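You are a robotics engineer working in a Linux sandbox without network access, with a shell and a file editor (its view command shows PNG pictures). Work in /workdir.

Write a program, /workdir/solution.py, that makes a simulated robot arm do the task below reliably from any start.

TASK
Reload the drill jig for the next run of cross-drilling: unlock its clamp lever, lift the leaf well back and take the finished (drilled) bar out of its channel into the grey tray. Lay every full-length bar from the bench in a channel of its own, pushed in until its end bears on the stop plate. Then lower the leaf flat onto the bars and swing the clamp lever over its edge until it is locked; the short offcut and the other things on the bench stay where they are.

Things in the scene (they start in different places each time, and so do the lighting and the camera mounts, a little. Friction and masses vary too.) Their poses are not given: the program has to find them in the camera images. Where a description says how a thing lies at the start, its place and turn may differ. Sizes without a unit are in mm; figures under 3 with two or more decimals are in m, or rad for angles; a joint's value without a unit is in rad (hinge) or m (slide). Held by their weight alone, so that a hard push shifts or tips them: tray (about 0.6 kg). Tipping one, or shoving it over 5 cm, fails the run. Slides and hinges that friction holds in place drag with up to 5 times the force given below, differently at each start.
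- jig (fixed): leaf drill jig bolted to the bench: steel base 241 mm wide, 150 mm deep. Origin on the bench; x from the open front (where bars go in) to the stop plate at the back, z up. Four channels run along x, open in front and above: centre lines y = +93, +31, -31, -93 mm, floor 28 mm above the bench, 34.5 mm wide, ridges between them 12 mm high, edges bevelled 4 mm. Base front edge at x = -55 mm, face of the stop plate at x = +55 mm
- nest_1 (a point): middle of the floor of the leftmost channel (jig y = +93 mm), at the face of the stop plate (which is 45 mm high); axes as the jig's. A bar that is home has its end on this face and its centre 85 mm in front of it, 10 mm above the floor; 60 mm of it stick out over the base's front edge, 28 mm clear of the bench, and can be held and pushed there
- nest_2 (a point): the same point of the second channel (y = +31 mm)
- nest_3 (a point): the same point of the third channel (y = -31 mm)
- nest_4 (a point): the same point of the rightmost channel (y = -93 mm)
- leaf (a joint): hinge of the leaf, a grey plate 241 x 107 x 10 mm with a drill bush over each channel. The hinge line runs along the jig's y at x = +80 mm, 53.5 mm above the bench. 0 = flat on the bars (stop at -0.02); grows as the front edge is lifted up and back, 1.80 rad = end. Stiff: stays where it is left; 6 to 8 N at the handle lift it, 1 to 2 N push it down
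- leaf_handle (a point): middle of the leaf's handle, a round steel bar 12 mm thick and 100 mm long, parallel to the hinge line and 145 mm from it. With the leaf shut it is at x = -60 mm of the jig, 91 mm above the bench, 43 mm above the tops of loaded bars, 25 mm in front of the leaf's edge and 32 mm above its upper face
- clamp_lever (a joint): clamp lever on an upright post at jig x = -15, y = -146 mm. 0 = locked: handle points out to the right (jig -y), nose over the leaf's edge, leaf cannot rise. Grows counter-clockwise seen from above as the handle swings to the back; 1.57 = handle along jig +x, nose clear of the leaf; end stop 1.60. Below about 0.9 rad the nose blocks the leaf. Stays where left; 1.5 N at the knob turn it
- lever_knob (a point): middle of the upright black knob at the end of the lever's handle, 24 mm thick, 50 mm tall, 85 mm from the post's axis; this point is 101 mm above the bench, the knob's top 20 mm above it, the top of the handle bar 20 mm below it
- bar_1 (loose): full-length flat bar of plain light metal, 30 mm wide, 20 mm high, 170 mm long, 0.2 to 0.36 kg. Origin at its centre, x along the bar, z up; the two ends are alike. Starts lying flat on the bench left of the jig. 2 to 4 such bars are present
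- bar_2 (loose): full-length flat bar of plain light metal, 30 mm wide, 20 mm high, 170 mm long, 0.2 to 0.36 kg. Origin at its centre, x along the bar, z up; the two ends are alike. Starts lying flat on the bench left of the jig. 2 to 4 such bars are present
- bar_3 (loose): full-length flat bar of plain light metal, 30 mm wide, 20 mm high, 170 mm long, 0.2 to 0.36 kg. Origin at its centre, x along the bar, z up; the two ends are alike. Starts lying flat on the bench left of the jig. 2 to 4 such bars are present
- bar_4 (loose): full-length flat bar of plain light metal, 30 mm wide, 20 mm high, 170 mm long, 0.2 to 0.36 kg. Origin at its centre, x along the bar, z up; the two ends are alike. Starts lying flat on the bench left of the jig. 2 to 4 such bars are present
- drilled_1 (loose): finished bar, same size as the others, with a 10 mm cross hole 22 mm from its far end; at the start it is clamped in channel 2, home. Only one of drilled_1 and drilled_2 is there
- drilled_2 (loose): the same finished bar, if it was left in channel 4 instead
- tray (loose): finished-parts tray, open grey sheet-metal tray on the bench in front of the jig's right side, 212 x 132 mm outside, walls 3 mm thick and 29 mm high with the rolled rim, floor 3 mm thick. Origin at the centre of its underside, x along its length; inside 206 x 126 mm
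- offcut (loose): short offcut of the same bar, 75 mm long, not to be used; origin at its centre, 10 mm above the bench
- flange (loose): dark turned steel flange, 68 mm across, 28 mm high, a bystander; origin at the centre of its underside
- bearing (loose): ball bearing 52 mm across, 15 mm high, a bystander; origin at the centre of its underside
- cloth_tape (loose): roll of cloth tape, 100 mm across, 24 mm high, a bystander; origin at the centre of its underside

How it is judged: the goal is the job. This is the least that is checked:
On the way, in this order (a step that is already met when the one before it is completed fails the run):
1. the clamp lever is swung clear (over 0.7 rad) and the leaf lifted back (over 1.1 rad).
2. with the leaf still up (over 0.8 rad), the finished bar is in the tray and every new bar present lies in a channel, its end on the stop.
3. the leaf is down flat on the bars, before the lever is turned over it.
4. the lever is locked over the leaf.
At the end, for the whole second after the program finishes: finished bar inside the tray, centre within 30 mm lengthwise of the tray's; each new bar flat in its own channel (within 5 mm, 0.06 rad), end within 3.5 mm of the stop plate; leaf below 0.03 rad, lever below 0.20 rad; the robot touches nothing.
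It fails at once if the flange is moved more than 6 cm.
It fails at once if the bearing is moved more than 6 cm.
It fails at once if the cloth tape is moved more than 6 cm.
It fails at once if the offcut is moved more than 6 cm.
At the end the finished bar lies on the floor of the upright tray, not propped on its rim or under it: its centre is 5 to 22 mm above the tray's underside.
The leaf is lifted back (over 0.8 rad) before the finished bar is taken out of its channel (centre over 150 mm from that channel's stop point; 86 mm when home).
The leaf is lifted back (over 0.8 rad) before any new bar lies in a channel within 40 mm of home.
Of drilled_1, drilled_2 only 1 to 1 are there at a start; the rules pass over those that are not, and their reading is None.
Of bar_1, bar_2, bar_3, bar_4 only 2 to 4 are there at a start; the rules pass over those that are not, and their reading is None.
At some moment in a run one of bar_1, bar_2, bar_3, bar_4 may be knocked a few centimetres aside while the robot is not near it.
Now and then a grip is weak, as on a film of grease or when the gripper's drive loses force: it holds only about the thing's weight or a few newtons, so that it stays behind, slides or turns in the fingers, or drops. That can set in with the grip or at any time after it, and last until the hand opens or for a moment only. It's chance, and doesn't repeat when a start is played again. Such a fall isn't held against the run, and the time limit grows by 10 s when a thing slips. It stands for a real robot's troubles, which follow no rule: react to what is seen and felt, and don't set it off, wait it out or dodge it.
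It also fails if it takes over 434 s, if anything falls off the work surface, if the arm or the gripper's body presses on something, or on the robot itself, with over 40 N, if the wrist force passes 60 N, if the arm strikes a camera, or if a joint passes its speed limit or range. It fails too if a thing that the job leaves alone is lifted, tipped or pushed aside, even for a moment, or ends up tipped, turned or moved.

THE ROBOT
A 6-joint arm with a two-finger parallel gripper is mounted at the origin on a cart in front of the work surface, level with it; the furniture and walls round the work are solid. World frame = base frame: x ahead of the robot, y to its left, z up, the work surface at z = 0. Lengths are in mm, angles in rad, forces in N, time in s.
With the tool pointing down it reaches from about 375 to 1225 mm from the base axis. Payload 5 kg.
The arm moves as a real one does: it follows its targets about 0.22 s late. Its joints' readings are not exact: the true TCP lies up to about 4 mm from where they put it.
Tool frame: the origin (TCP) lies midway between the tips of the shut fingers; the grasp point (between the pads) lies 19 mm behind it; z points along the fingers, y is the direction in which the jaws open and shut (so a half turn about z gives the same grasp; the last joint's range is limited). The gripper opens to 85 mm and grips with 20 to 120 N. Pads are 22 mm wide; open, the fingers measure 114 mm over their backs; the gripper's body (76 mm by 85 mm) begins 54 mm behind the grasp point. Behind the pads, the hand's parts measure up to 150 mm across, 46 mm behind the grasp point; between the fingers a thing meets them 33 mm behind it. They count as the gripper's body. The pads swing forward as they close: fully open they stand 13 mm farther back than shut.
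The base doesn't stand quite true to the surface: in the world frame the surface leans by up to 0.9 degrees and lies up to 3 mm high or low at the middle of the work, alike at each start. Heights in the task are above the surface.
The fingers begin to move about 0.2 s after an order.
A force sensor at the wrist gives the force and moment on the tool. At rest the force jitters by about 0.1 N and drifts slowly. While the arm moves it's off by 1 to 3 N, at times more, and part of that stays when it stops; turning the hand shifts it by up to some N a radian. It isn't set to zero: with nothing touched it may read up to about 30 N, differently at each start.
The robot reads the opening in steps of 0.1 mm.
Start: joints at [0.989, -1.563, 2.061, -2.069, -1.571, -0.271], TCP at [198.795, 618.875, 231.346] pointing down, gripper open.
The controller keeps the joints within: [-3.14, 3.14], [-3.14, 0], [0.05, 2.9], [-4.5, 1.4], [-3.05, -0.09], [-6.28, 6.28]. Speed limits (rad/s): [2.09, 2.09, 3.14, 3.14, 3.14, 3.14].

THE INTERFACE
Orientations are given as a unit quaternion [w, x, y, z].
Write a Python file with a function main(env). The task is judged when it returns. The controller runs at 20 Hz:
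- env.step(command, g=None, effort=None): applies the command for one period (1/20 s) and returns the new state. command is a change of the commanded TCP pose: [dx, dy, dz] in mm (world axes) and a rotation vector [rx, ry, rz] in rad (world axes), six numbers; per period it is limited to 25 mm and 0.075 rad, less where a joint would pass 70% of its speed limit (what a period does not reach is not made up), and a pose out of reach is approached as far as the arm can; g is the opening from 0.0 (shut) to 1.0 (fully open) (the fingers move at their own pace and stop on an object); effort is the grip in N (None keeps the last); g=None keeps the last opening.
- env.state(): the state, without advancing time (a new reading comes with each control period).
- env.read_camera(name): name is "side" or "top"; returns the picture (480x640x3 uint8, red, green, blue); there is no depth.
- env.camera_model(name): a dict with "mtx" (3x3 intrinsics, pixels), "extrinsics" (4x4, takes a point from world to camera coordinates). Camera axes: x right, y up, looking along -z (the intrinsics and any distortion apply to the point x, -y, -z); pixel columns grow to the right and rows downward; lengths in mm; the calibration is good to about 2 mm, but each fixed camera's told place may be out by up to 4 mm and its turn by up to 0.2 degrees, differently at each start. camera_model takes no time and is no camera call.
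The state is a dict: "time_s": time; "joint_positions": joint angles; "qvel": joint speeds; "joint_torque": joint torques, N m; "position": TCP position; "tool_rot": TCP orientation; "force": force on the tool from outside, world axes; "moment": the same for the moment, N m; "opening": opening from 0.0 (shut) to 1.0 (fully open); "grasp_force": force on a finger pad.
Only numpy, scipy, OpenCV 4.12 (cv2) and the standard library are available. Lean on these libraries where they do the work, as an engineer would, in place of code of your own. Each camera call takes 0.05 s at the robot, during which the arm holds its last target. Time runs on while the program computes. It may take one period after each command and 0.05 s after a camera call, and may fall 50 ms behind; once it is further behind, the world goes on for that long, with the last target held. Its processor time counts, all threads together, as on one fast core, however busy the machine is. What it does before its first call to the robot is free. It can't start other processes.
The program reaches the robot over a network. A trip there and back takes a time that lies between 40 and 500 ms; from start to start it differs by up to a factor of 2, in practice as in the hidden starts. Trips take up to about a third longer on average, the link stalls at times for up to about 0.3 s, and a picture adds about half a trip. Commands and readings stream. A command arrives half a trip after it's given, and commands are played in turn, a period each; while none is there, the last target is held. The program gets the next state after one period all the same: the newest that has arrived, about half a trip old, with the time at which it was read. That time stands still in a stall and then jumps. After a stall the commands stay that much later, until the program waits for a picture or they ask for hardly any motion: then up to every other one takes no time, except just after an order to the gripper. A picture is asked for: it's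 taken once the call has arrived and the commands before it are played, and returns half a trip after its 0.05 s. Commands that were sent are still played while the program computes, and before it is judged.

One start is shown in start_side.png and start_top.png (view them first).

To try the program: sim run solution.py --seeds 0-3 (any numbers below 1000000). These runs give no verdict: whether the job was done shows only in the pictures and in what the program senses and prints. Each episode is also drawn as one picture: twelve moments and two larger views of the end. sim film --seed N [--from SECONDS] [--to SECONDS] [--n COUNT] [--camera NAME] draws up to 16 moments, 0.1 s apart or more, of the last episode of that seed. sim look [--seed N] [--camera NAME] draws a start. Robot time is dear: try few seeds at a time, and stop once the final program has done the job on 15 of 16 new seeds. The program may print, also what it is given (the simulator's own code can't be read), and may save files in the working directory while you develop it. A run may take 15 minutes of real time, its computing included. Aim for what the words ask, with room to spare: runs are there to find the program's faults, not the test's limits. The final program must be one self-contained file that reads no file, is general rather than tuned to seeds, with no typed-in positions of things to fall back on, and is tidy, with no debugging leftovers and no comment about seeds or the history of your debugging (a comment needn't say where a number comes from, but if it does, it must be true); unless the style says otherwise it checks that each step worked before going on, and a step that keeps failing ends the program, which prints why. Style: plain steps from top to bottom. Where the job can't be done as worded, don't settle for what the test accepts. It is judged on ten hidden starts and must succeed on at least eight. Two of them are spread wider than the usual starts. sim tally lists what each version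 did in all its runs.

View /workdir/start_side.png

View /workdir/start_top.png

```bash
cd /workdir; ls -la; sim --help; sim run --help; sim look --help; sim film --help; nproc; python3 -V
```

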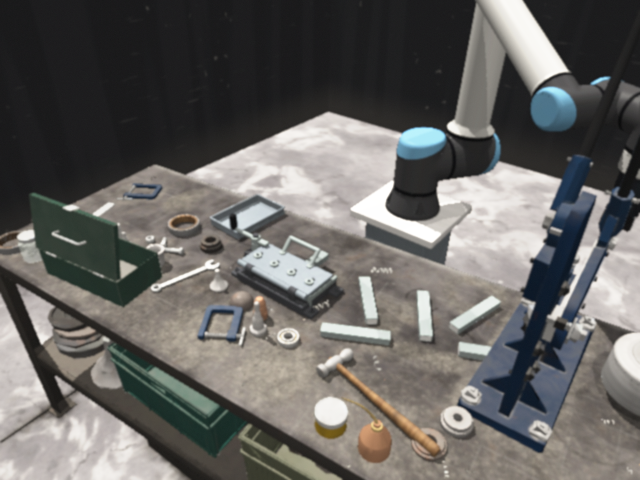

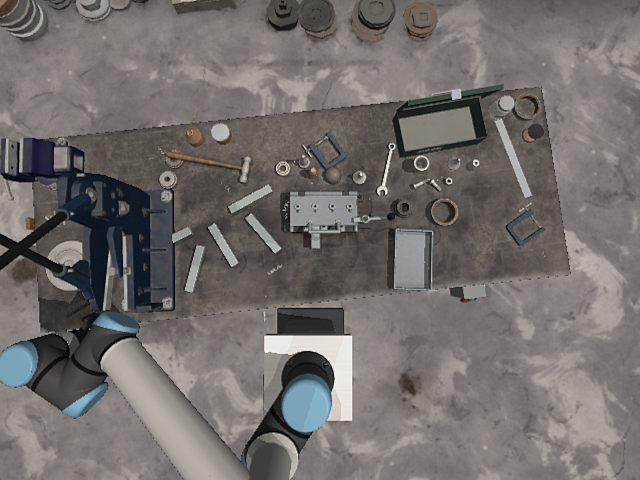

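```text
total 856
drwxr-xr-x  3 agent agent   4096 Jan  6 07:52 .
drwxr-xr-x 23 root  root    4096 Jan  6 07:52 ..
drwxr-xr-x  2 agent agent   4096 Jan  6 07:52 pics
-rw-r--r--  1 agent agent 409560 Jan  1  1970 start_side.png
-rw-r--r--  1 agent agent 453412 Jan  1  1970 start_top.png
usage: sim [-h] {run,look,film,tally} ...

positional arguments:
  {run,look,film,tally}

options:
  -h, --help            show this help message and exit
usage: sim run [-h] [--seeds SEEDS] [--film] program

positional arguments:
  program

options:
  -h, --help     show this help message and exit
  --seeds SEEDS
  --film
usage: sim look [-h] [--seed SEED] [--camera CAMERA]

options:
  -h, --help       show this help message and exit
  --seed SEED
  --camera CAMERA
usage: sim film [-h] [--seed SEED] [--from START] [--to STOP] [--n N]
                [--camera CAMERA]

options:
  -h, --help       show this help message and exit
  --seed SEED
  --from START
  --to STOP
  --n N
  --camera CAMERA
4
Python 3.13.15
```

```bash
cd /workdir; for s in 0 1 2 3; do sim look --seed $s; done; ls -la pics; sim tally; python3 -c "import cv2,scipy,numpy;print(cv2.__version__,scipy.__version__,numpy.__version__)"; python3 -c "import matplotlib"
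```

```text
picture: /workdir/pics/look_1.png
picture: /workdir/pics/look_2.png
picture: /workdir/pics/look_3.png
picture: /workdir/pics/look_4.png
total 1588
drwxr-xr-x 2 agent agent   4096 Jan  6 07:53 .
drwxr-xr-x 3 agent agent   4096 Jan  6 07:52 ..
-rw-r--r-- 1 agent agent 397876 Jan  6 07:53 look_1.png
-rw-r--r-- 1 agent agent 405011 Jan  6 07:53 look_2.png
-rw-r--r-- 1 agent agent 405053 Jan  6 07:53 look_3.png
-rw-r--r-- 1 agent agent 405112 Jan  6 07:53 look_4.png
no runs yet
4.12.0 1.16.1 2.3.5
Traceback (most recent call last):
  File "<string>", line 1, in <module>
    import matplotlib
ModuleNotFoundError: No module named 'matplotlib'
```

```bash
cd /workdir; mkdir -p dev data; cat > dev/grab.py <<'E'
import numpy as np, cv2, pickle, time, os
def main(env):
    s=env.state(); print(s)
    d={}
    for c in ('top','side'):
        d[c]=[env.read_camera(c) for _ in range(3)]
        d[c+'_m']=env.camera_model(c)
        print(c,d[c+'_m'], env.state()['time_s'])
    d['s']=s
    pickle.dump(d,open('/workdir/data/g_%d.pkl'%int(time.time()*1000),'wb'))
E
sim run dev/grab.py --seeds 0-1; ls data pics
```

View /workdir/pics/look_1.png

```text
seed 0: ran (4.81 s)
  peaks (forces smoothed over 0.04 s; joint_speed as a share of its limit): {'wrist_N': 0.02, 'joint_speed': 0.0}
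  printed:
    {'time_s': 0.0, 'joint_positions': array([ 0.98899612, -1.56330196,  2.06120739, -2.06879861, -1.57079919,
           -0.27101039]), 'qvel': array([ 0.00155142, -0.0007889 , -0.00293488, -0.00120732, -0.00225026,
           -0.00037739]), 'joint_torque': array([ 3.80694764e-01, -4.25939094e+01, -4.14954938e+01, -4.11431056e+00,
            2.32128798e-02,  1.72537333e-03]), 'position': array([198.79472849, 618.8703989 , 231.34261422]), 'tool_rot': array([-1.56734824e-05,  8.08025592e-01,  5.89147385e-01,  4.58425357e-05]), 'force': array([ 2.88939948,  5.28990419, -8.84377897]), 'moment': array([ 0.13234897, -0.17097388, -0.05853535]), 'grasp_force': 0.0, 'opening': 1.0004215456674472}
    top {'mtx': array([[380.99115459,   0.        , 315.70487272],
           [  0.        , 380.99115459, 233.17356548],
           [  0.        ,   0.        ,   1.        ]]), 'extrinsics': array([[ 4.07713496e-03, -9.99979782e-01,  4.87975178e-03,
            -1.32651741e+01],
           [ 9.96349574e-01,  4.47833846e-03,  8.52494659e-02,
            -5.37676976e+02],
           [-8.52695956e-02,  4.51436503e-03,  9.96347689e-01,
            -1.35314305e+03],
           [ 0.00000000e+00,  0.00000000e+00,  0.00000000e+00,
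             1.00000000e+00]])} 1.5667
    side {'mtx': array([[506.44987155,   0.        , 310.70232328],
           [  0.        , 506.44987155, 247.69016172],
           [  0.        ,   0.        ,   1.        ]]), 'extrinsics': array([[-6.31155322e-01,  7.75434230e-01, -1.85664816e-02,
             3.57768289e+02],
           [-4.55762581e-01, -3.51381371e-01,  8.17809026e-01,
             1.47009451e+02],
           [ 6.27633196e-01,  5.24626427e-01,  5.75190128e-01,
            -1.76534317e+03],
           [ 0.00000000e+00,  0.00000000e+00,  0.00000000e+00,
             1.00000000e+00]])} 3.35
seed 1: ran (4.78 s)
  peaks (forces smoothed over 0.04 s; joint_speed as a share of its limit): {'wrist_N': 0.02, 'joint_speed': 0.0}
  printed:
    {'time_s': 0.0, 'joint_positions': array([ 0.98900094, -1.56329754,  2.06120066, -2.06880341, -1.57079783,
           -0.27099763]), 'qvel': array([-6.50379653e-04,  7.63213508e-04, -2.46526953e-03, -1.46893269e-05,
            3.87666523e-03,  2.40077895e-03]), 'joint_torque': array([ 3.81691417e-01, -4.25999361e+01, -4.14932191e+01, -4.11362802e+00,
            2.82916054e-02,  4.16690235e-03]), 'position': array([198.79438033, 618.87608665, 231.34460427]), 'tool_rot': array([-1.75605589e-05,  8.08027929e-01,  5.89144179e-01,  4.89306357e-05]), 'force': array([ 0.7149499 , -5.23090733, -2.28555739]), 'moment': array([-0.05365607,  0.02095687, -0.05735257]), 'grasp_force': 0.0, 'opening': 1.0004215456674472}
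    top {'mtx': array([[380.99115459,   0.        , 315.70487272],
           [  0.        , 380.99115459, 233.17356548],
           [  0.        ,   0.        ,   1.        ]]), 'extrinsics': array([[-1.94293247e-02, -9.99763593e-01,  9.76008419e-03,
            -2.15658159e+01],
           [ 9.97976730e-01, -1.88016637e-02,  6.07366708e-02,
            -5.06606965e+02],
           [-6.05388065e-02,  1.09204094e-02,  9.98106105e-01,
            -1.36285922e+03],
           [ 0.00000000e+00,  0.00000000e+00,  0.00000000e+00,
             1.00000000e+00]])} 1.5167
    side {'mtx': array([[506.44987155,   0.        , 310.70232328],
           [  0.        , 506.44987155, 247.69016172],
           [  0.        ,   0.        ,   1.        ]]), 'extrinsics': array([[-6.30024237e-01,  7.76425169e-01, -1.52780226e-02,
             3.59721160e+02],
           [-4.62572771e-01, -3.59403256e-01,  8.10466367e-01,
             1.60012638e+02],
           [ 6.23775515e-01,  5.17680651e-01,  5.85585904e-01,
            -1.79151739e+03],
           [ 0.00000000e+00,  0.00000000e+00,  0.00000000e+00,
             1.00000000e+00]])} 3.3
2 run
data:
g_1799222049200.pkl
g_1799222049210.pkl

pics:
look_1.png
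look_2.png
look_3.png
look_4.png
```

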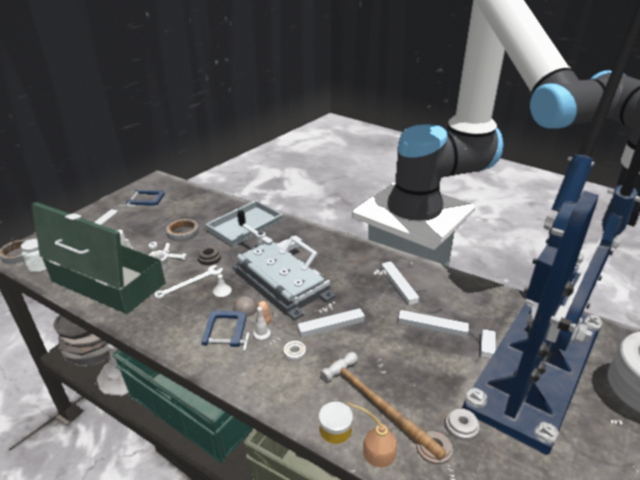

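```bash
cd /workdir; rm data/*; cat > dev/grab.py <<'E'
import numpy as np, cv2, pickle, time, os
def main(env):
    d={}
    for c in ('top','side'):
        d[c]=env.read_camera(c)
        d[c+'_m']=env.camera_model(c)
    k='%.3f'%abs(d['top_m']['extrinsics'][1,3])
    print('KEY',k,env.state()['time_s'])
    pickle.dump(d,open('/workdir/data/g_%s.pkl'%k,'wb'))
E
sim run dev/grab.py --seeds 0-15 > /tmp/o.txt; python3 - <<'E'
import re,os
t=open('/tmp/o.txt').read()
for s,k,tt in re.findall(r'seed (\d+):.*?KEY (\S+) (\S+)',t,re.S):
    os.rename(f'/workdir/data/g_{k}.pkl',f'/workdir/data/s{s}.pkl'); print(s,tt)
E
python3 - <<'E'
import pickle,cv2,numpy as np
D=[pickle.load(open(f'/workdir/data/s{i}.pkl','rb')) for i in range(16)]
for j in range(2):
  ims=[cv2.resize(d['top'][130:330,130:490,::-1],None,fx=2,fy=2,interpolation=cv2.INTER_CUBIC) for d in D[j*8:j*8+8]]
  cv2.imwrite(f'/workdir/pics/m{j}.png',np.vstack([np.hstack(ims[i:i+2]) for i in range(0,8,2)]))
E
```

View /workdir/pics/m0.png

View /workdir/pics/m1.png

```text
0 1.025
1 0.9667
2 0.9583
3 1.0917
4 1.2083
5 1.0167
6 0.85
7 0.8667
8 0.7583
9 1.2333
10 0.9083
11 1.0417
12 0.8667
13 0.7083
14 0.7167
15 0.8417
```

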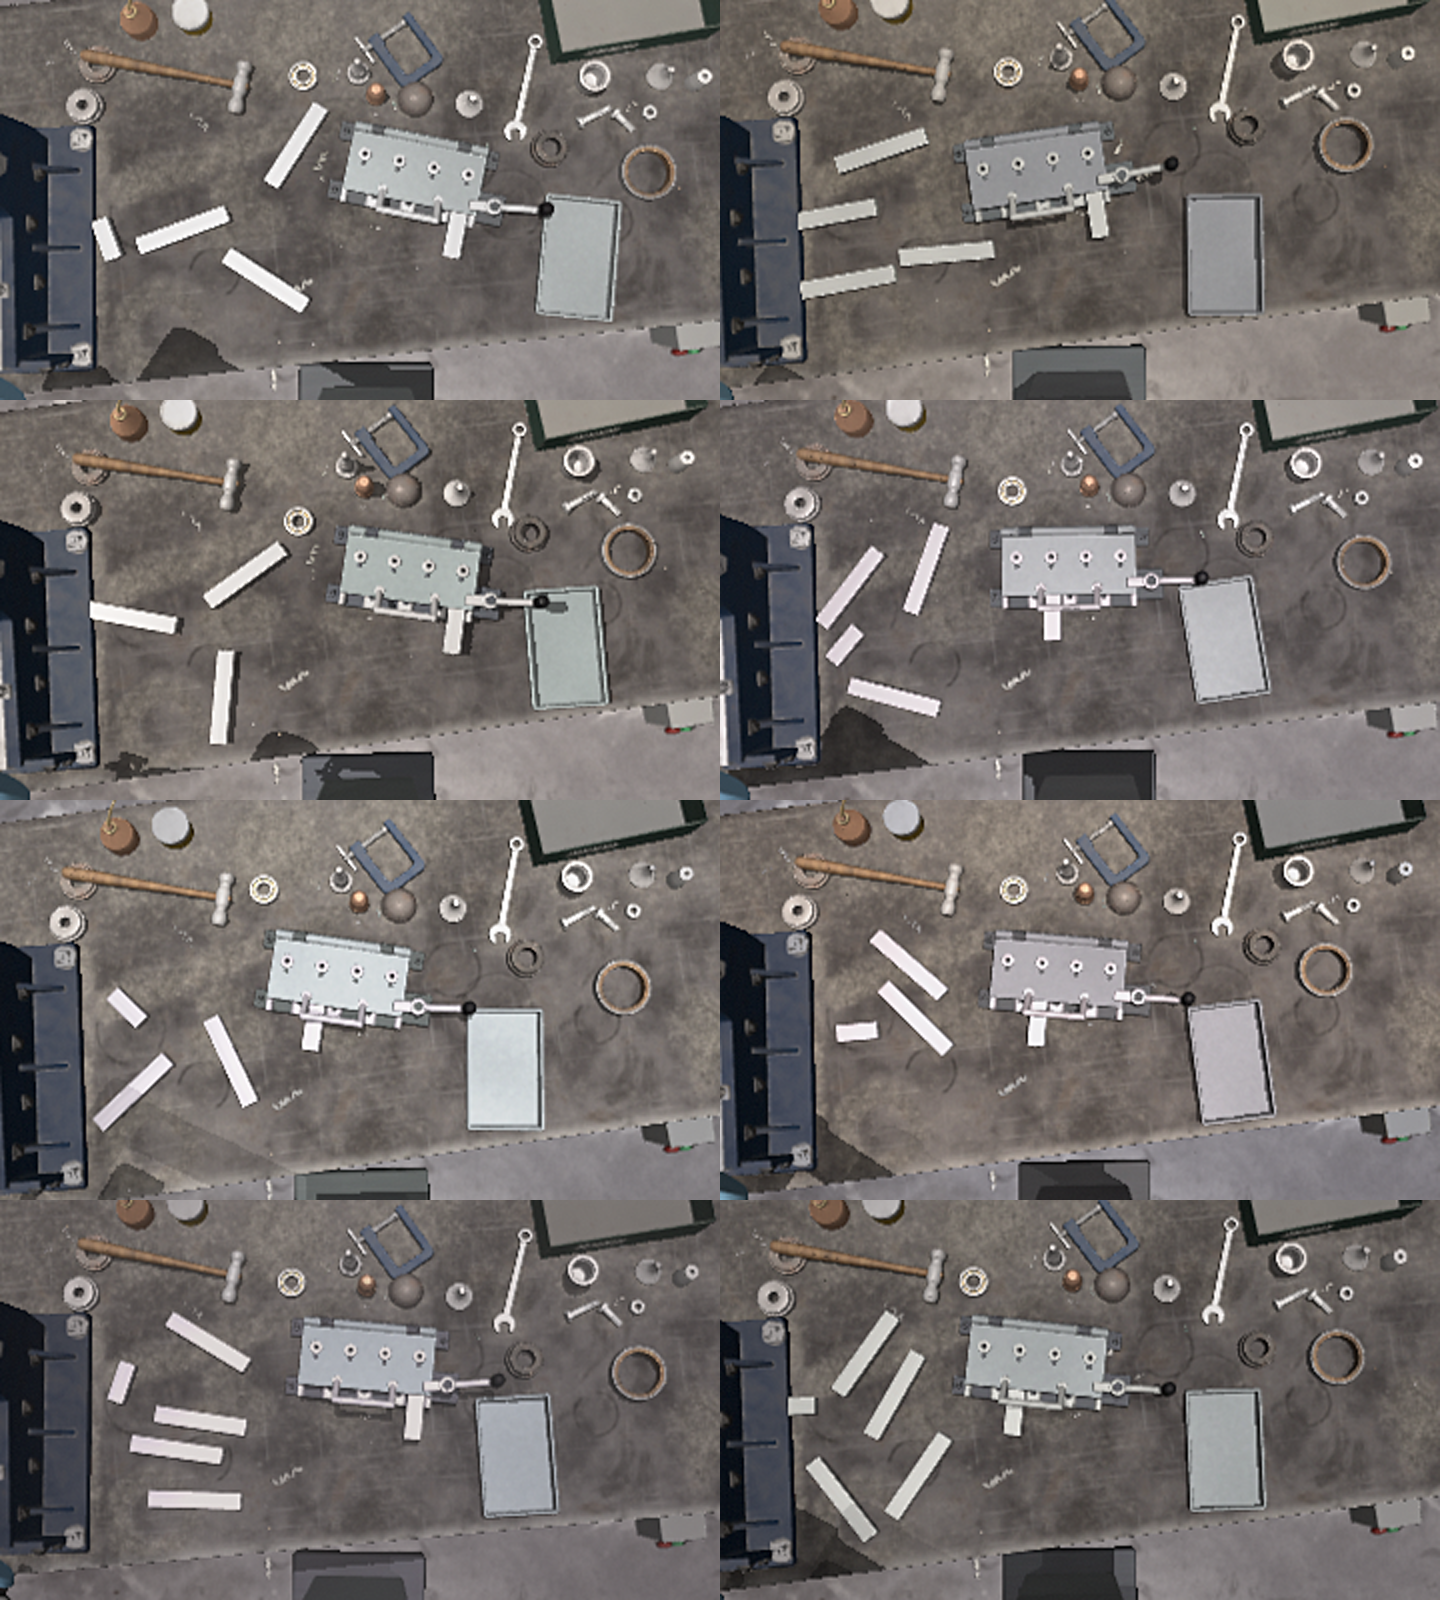

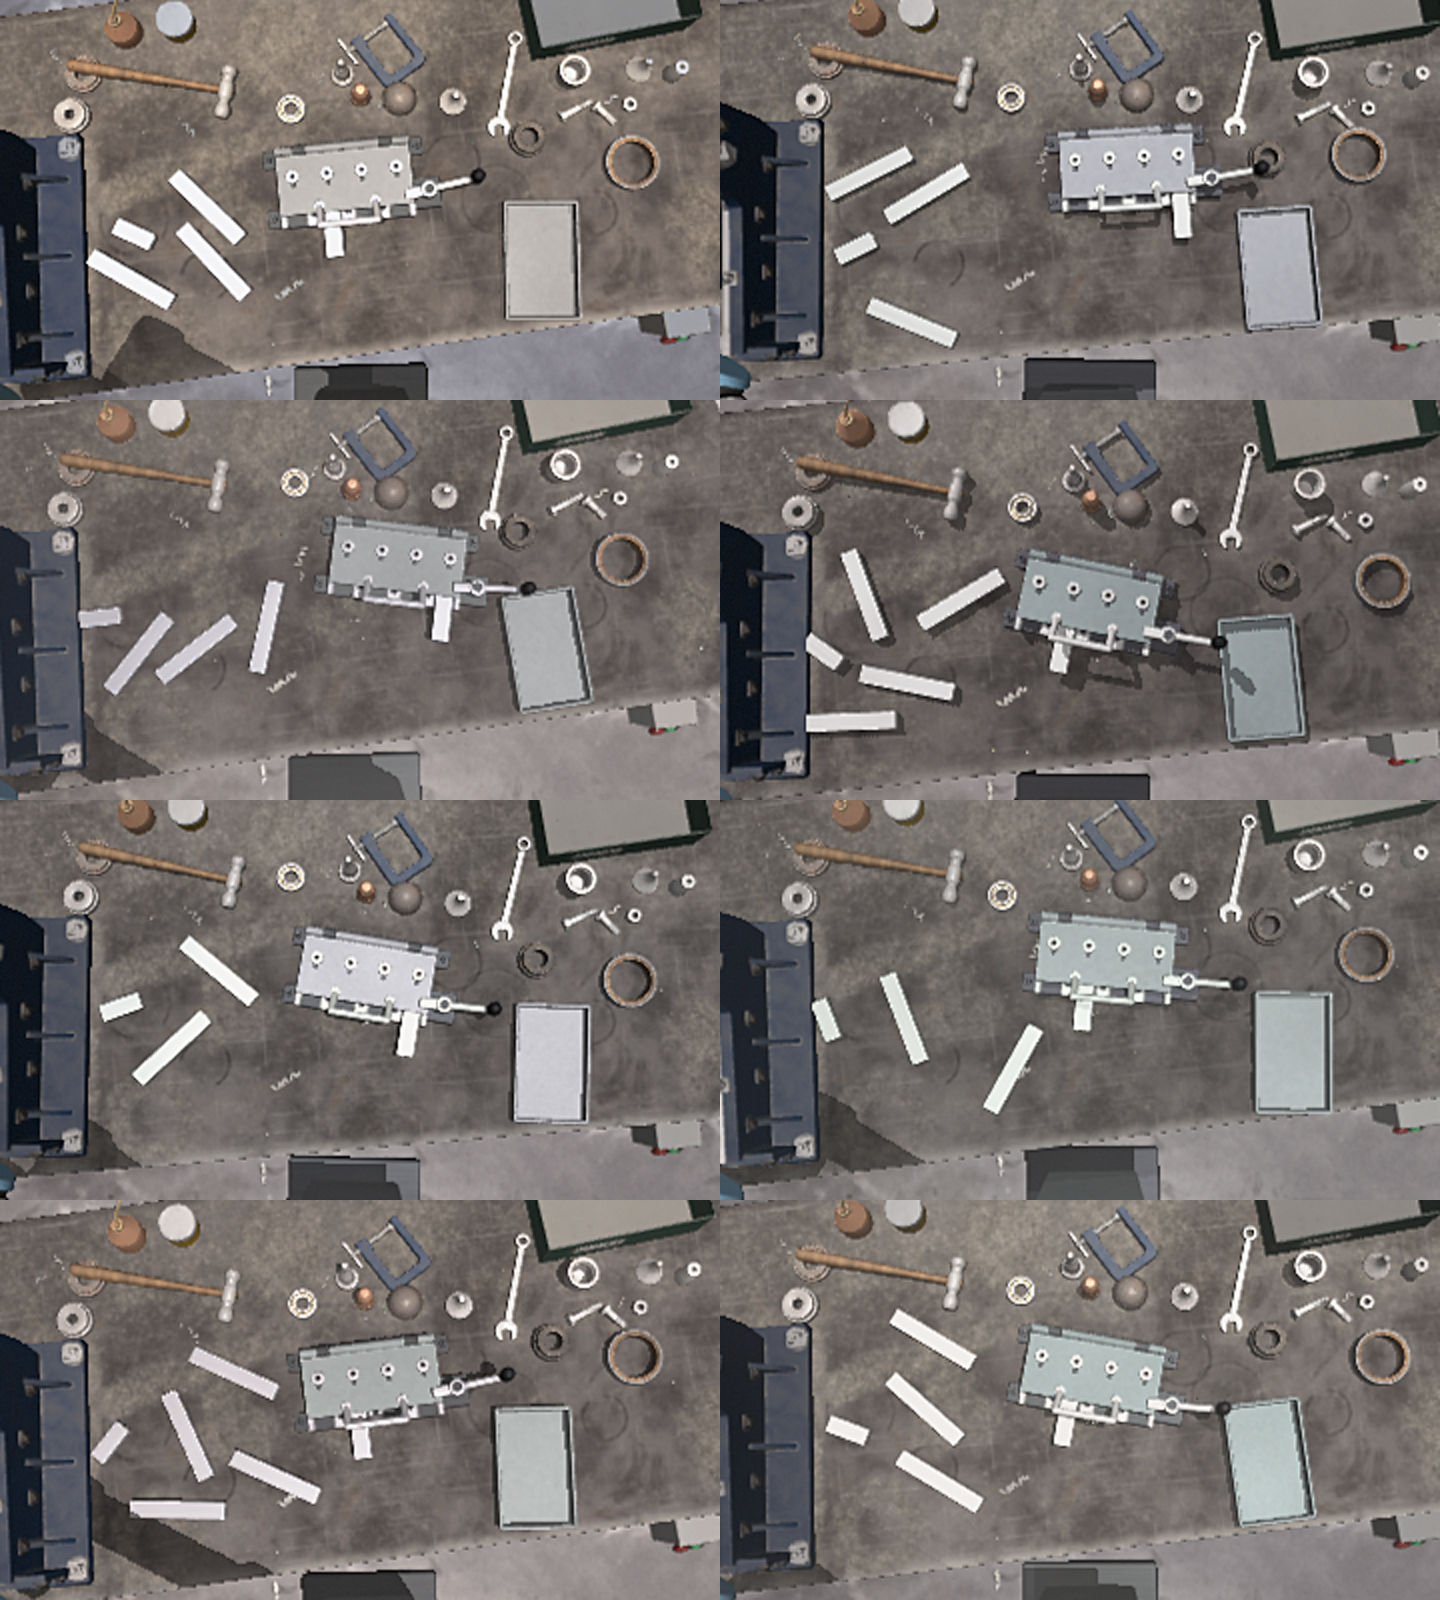

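```bash
cd /workdir; python3 - <<'E'
import pickle,cv2,numpy as np
D=[pickle.load(open(f'/workdir/data/s{i}.pkl','rb')) for i in range(16)]
rows=[]
for i in (1,2,7,11):
  d=D[i]
  a=cv2.resize(d['top'][150:340,0:290,::-1],None,fx=2.2,fy=2.2,interpolation=cv2.INTER_CUBIC)
  b=cv2.resize(d['side'][250:440,310:640,::-1],None,fx=2.2,fy=2.2,interpolation=cv2.INTER_CUBIC)
  rows.append(np.hstack([a,b]))
cv2.imwrite('pics/m0.png',np.vstack(rows))
rows=[]
for i in (0,3):
  d=D[i]
  a=cv2.resize(d['top'][175:285,275:405,::-1],None,fx=6,fy=6,interpolation=cv2.INTER_CUBIC)
  b=cv2.resize(d['side'][205:315,210:350,::-1],None,fx=6,fy=6,interpolation=cv2.INTER_CUBIC)
  rows.append(np.hstack([a,b]))
cv2.imwrite('pics/m1.png',np.vstack(rows))
for d in D[:5]:
  for c in('top','side'):
    print(c,np.linalg.inv(d[c+'_m']['extrinsics'])[:3,3].round(), d[c+'_m'].keys())
E
```

View /workdir/pics/m0.png

View /workdir/pics/m1.png

```text
top [ 420.   -5. 1394.] dict_keys(['mtx', 'extrinsics'])
side [1401.  700.  902.] dict_keys(['mtx', 'extrinsics'])
top [ 423.  -16. 1391.] dict_keys(['mtx', 'extrinsics'])
side [1418.  706.  925.] dict_keys(['mtx', 'extrinsics'])
top [ 407.  -23. 1418.] dict_keys(['mtx', 'extrinsics'])
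side [1423.  699.  920.] dict_keys(['mtx', 'extrinsics'])
top [ 422.  -23. 1413.] dict_keys(['mtx', 'extrinsics'])
side [1400.  696.  916.] dict_keys(['mtx', 'extrinsics'])
top [ 424.  -18. 1389.] dict_keys(['mtx', 'extrinsics'])
side [1407.  708.  925.] dict_keys(['mtx', 'extrinsics'])
```

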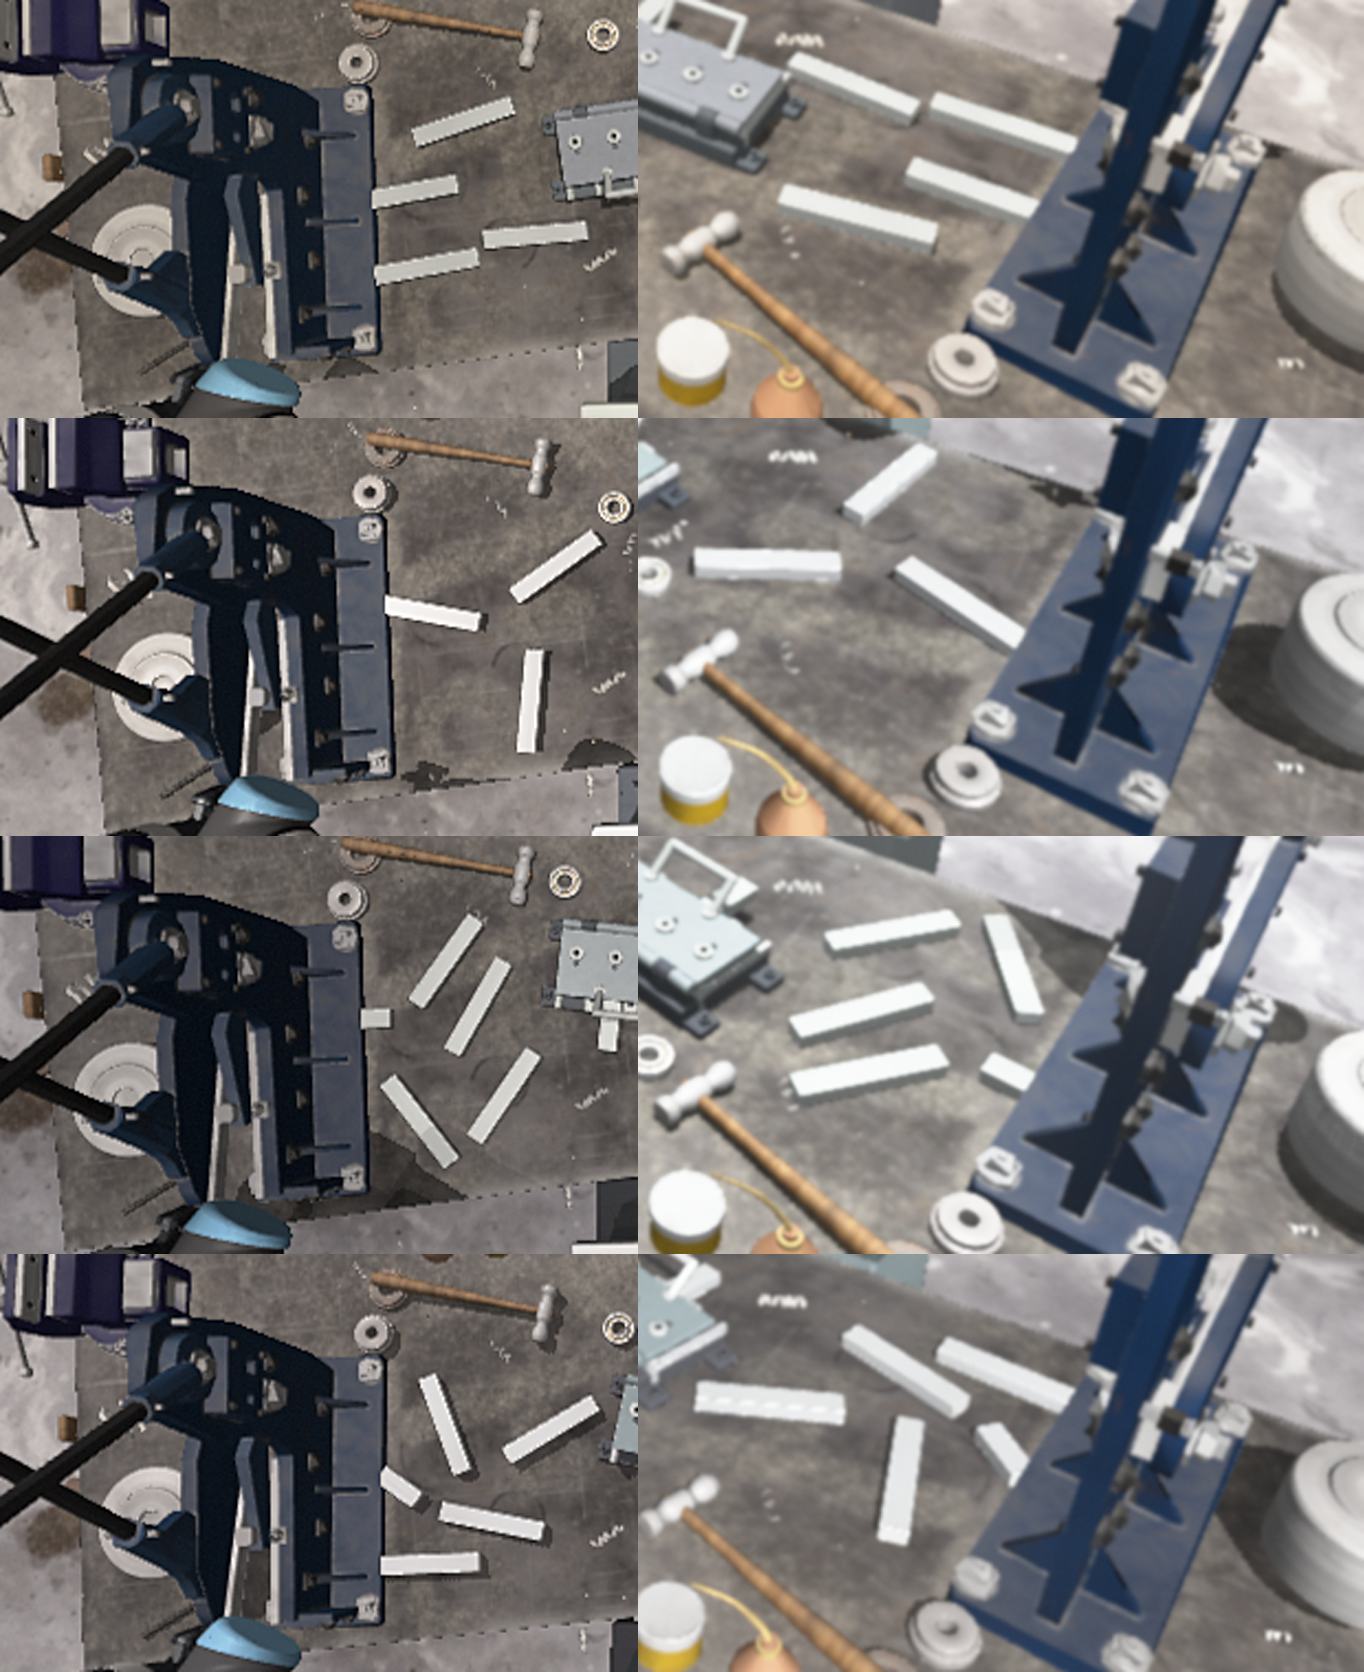

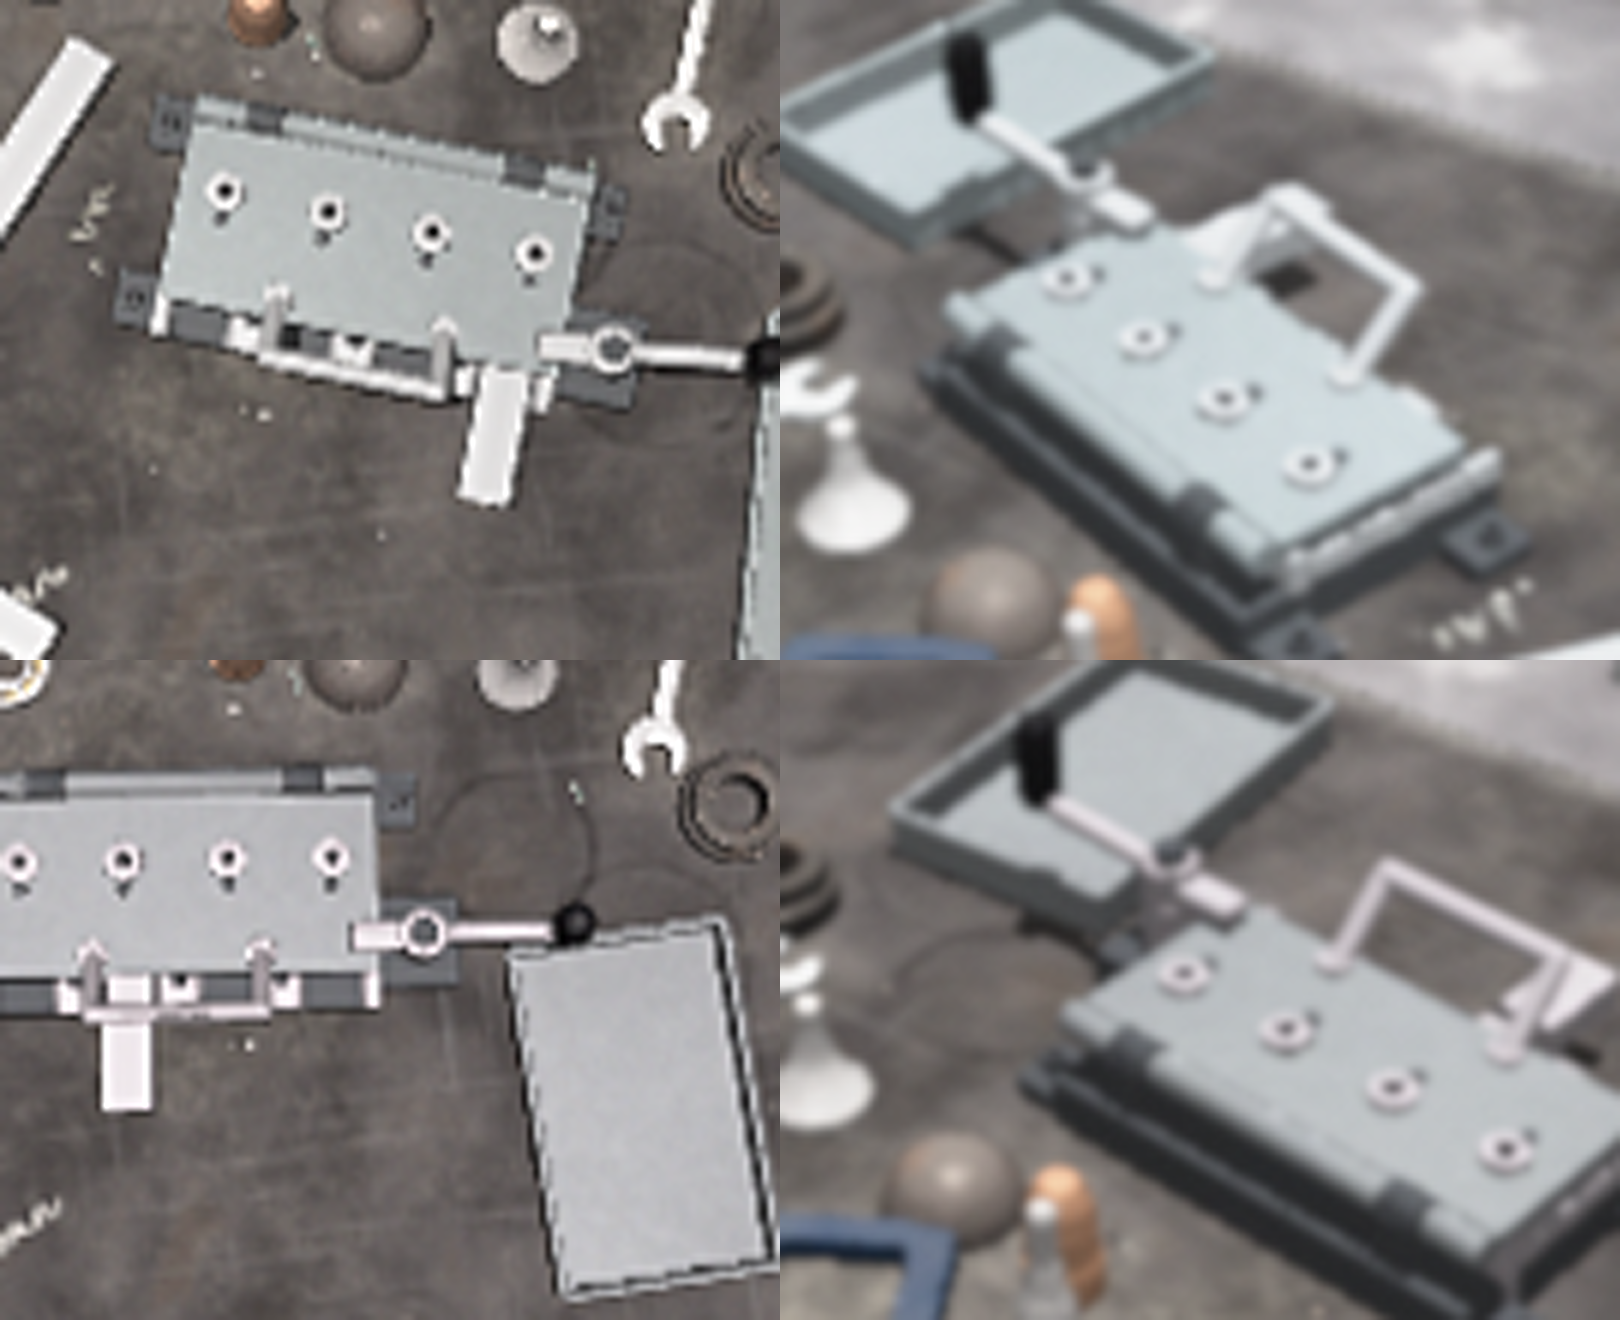

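```bash
cd /workdir; cat > dev/vis.py <<'E'
import pickle,cv2,numpy as np
def load(i): return pickle.load(open(f'/workdir/data/s{i}.pkl','rb'))
def proj(m,P):
    P=np.asarray(P,float);c=P@m['extrinsics'][:3,:3].T+m['extrinsics'][:3,3]
    c=c*[1,-1,-1];u=c@m['mtx'].T;return u[...,:2]/u[...,2:]
def rect(img,m,z,x0,x1,y0,y1,res):
    X,Y=np.meshgrid(np.arange(x1,x0,-res),np.arange(y1,y0,-res),indexing='ij')
    u=proj(m,np.stack([X,Y,0*X+z],-1)).astype(np.float32)
    return cv2.remap(img,u[...,0],u[...,1],cv2.INTER_CUBIC)
E
python3 - <<'E'
import sys;sys.path.insert(0,'dev')
from vis import *
d=load(6)
im=rect(d['top'][...,::-1].copy(),d['top_m'],20,150,1000,-700,800,1.0)
for x in range(200,1000,100):
    cv2.line(im,(0,1000-x),(15,1000-x),(0,255,255));cv2.putText(im,str(x),(16,1004-x),0,.4,(0,255,255))
for y in range(-600,800,100):
    cv2.line(im,(800-y,0),(800-y,15),(0,255,255));cv2.putText(im,str(y),(790-y,28),0,.4,(0,255,255))
cv2.imwrite('pics/m0.png',im)
for i in (6,10,1):
  d=load(i)
  print(d['top'][236:244,205:222,1] if i==6 else '')
print(load(6)['top'][255:272,215:222,1].T)
print(load(0)['top'][235:262,182:186,1].T)
E
```

View /workdir/pics/m0.png

```text
[[ 82  81 136 208 209 207 204 204 206 206 208 207 210 209 211 215 218]
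 [ 81  75 172 214 214 211 212 210 209 210 207 206 208 206 207 210 211]
 [ 79  68 187 215 213 211 212 211 212 213 211 211 211 210 213 213 211]
 [ 81  62 214 223 216 212 212 210 211 211 212 210 213 213 214 214 215]
 [ 81  66 186 197 203 205 218 218 217 217 218 216 214 213 214 215 216]
 [ 89  84  78  82 124 143 186 192 192 189 199 205 212 221 222 220 221]
 [ 96  93  89  90  71  63  60  48  54  50 108 132 162 192 194 194 197]
 [ 96  97  96  95 100  98  97  94  92  90  87  65  57  59  49  45  71]]


[[217 217 224 190  63  98 103 103 105 109 112 113 109 114 120 110 105]
 [216 216 225 196  56  98 102 101 105 108 106 106 107 111 116 102 105]
 [216 217 225 196  58  96  95  99 103 107 105 103 103 104 108 102 105]
 [216 217 224 195  56  94  97  97 100 103 101  99 100 102 104  96  98]
 [216 217 223 199  76  72  95  96  99 102 100  99 101 105 106  94  99]
 [216 217 222 210 131  65  95  95  98 102 102 101 103 107 105  99 104]
 [216 217 219 214 152  58  92  90  93  99 103 103 106 111 110 106 106]]
[[116 117 113 203 255 244 236 234 232 233 232 232 231 233 232 231 231 232
  231 230 232 234 239 232 223 160  91]
 [115 118 116 128 170 231 255 245 239 236 234 233 233 232 230 232 233 232
  231 231 231 231 232 236 236 164  83]
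 [102 101  98  90  82 119 143 182 255 255 244 240 236 235 234 233 233 232
  233 233 232 232 233 238 221  92  85]
 [ 93  89  92  78  47  57  61  96 138 141 200 255 249 243 239 236 234 234
  233 233 233 233 235 249 248  65  94]]
```

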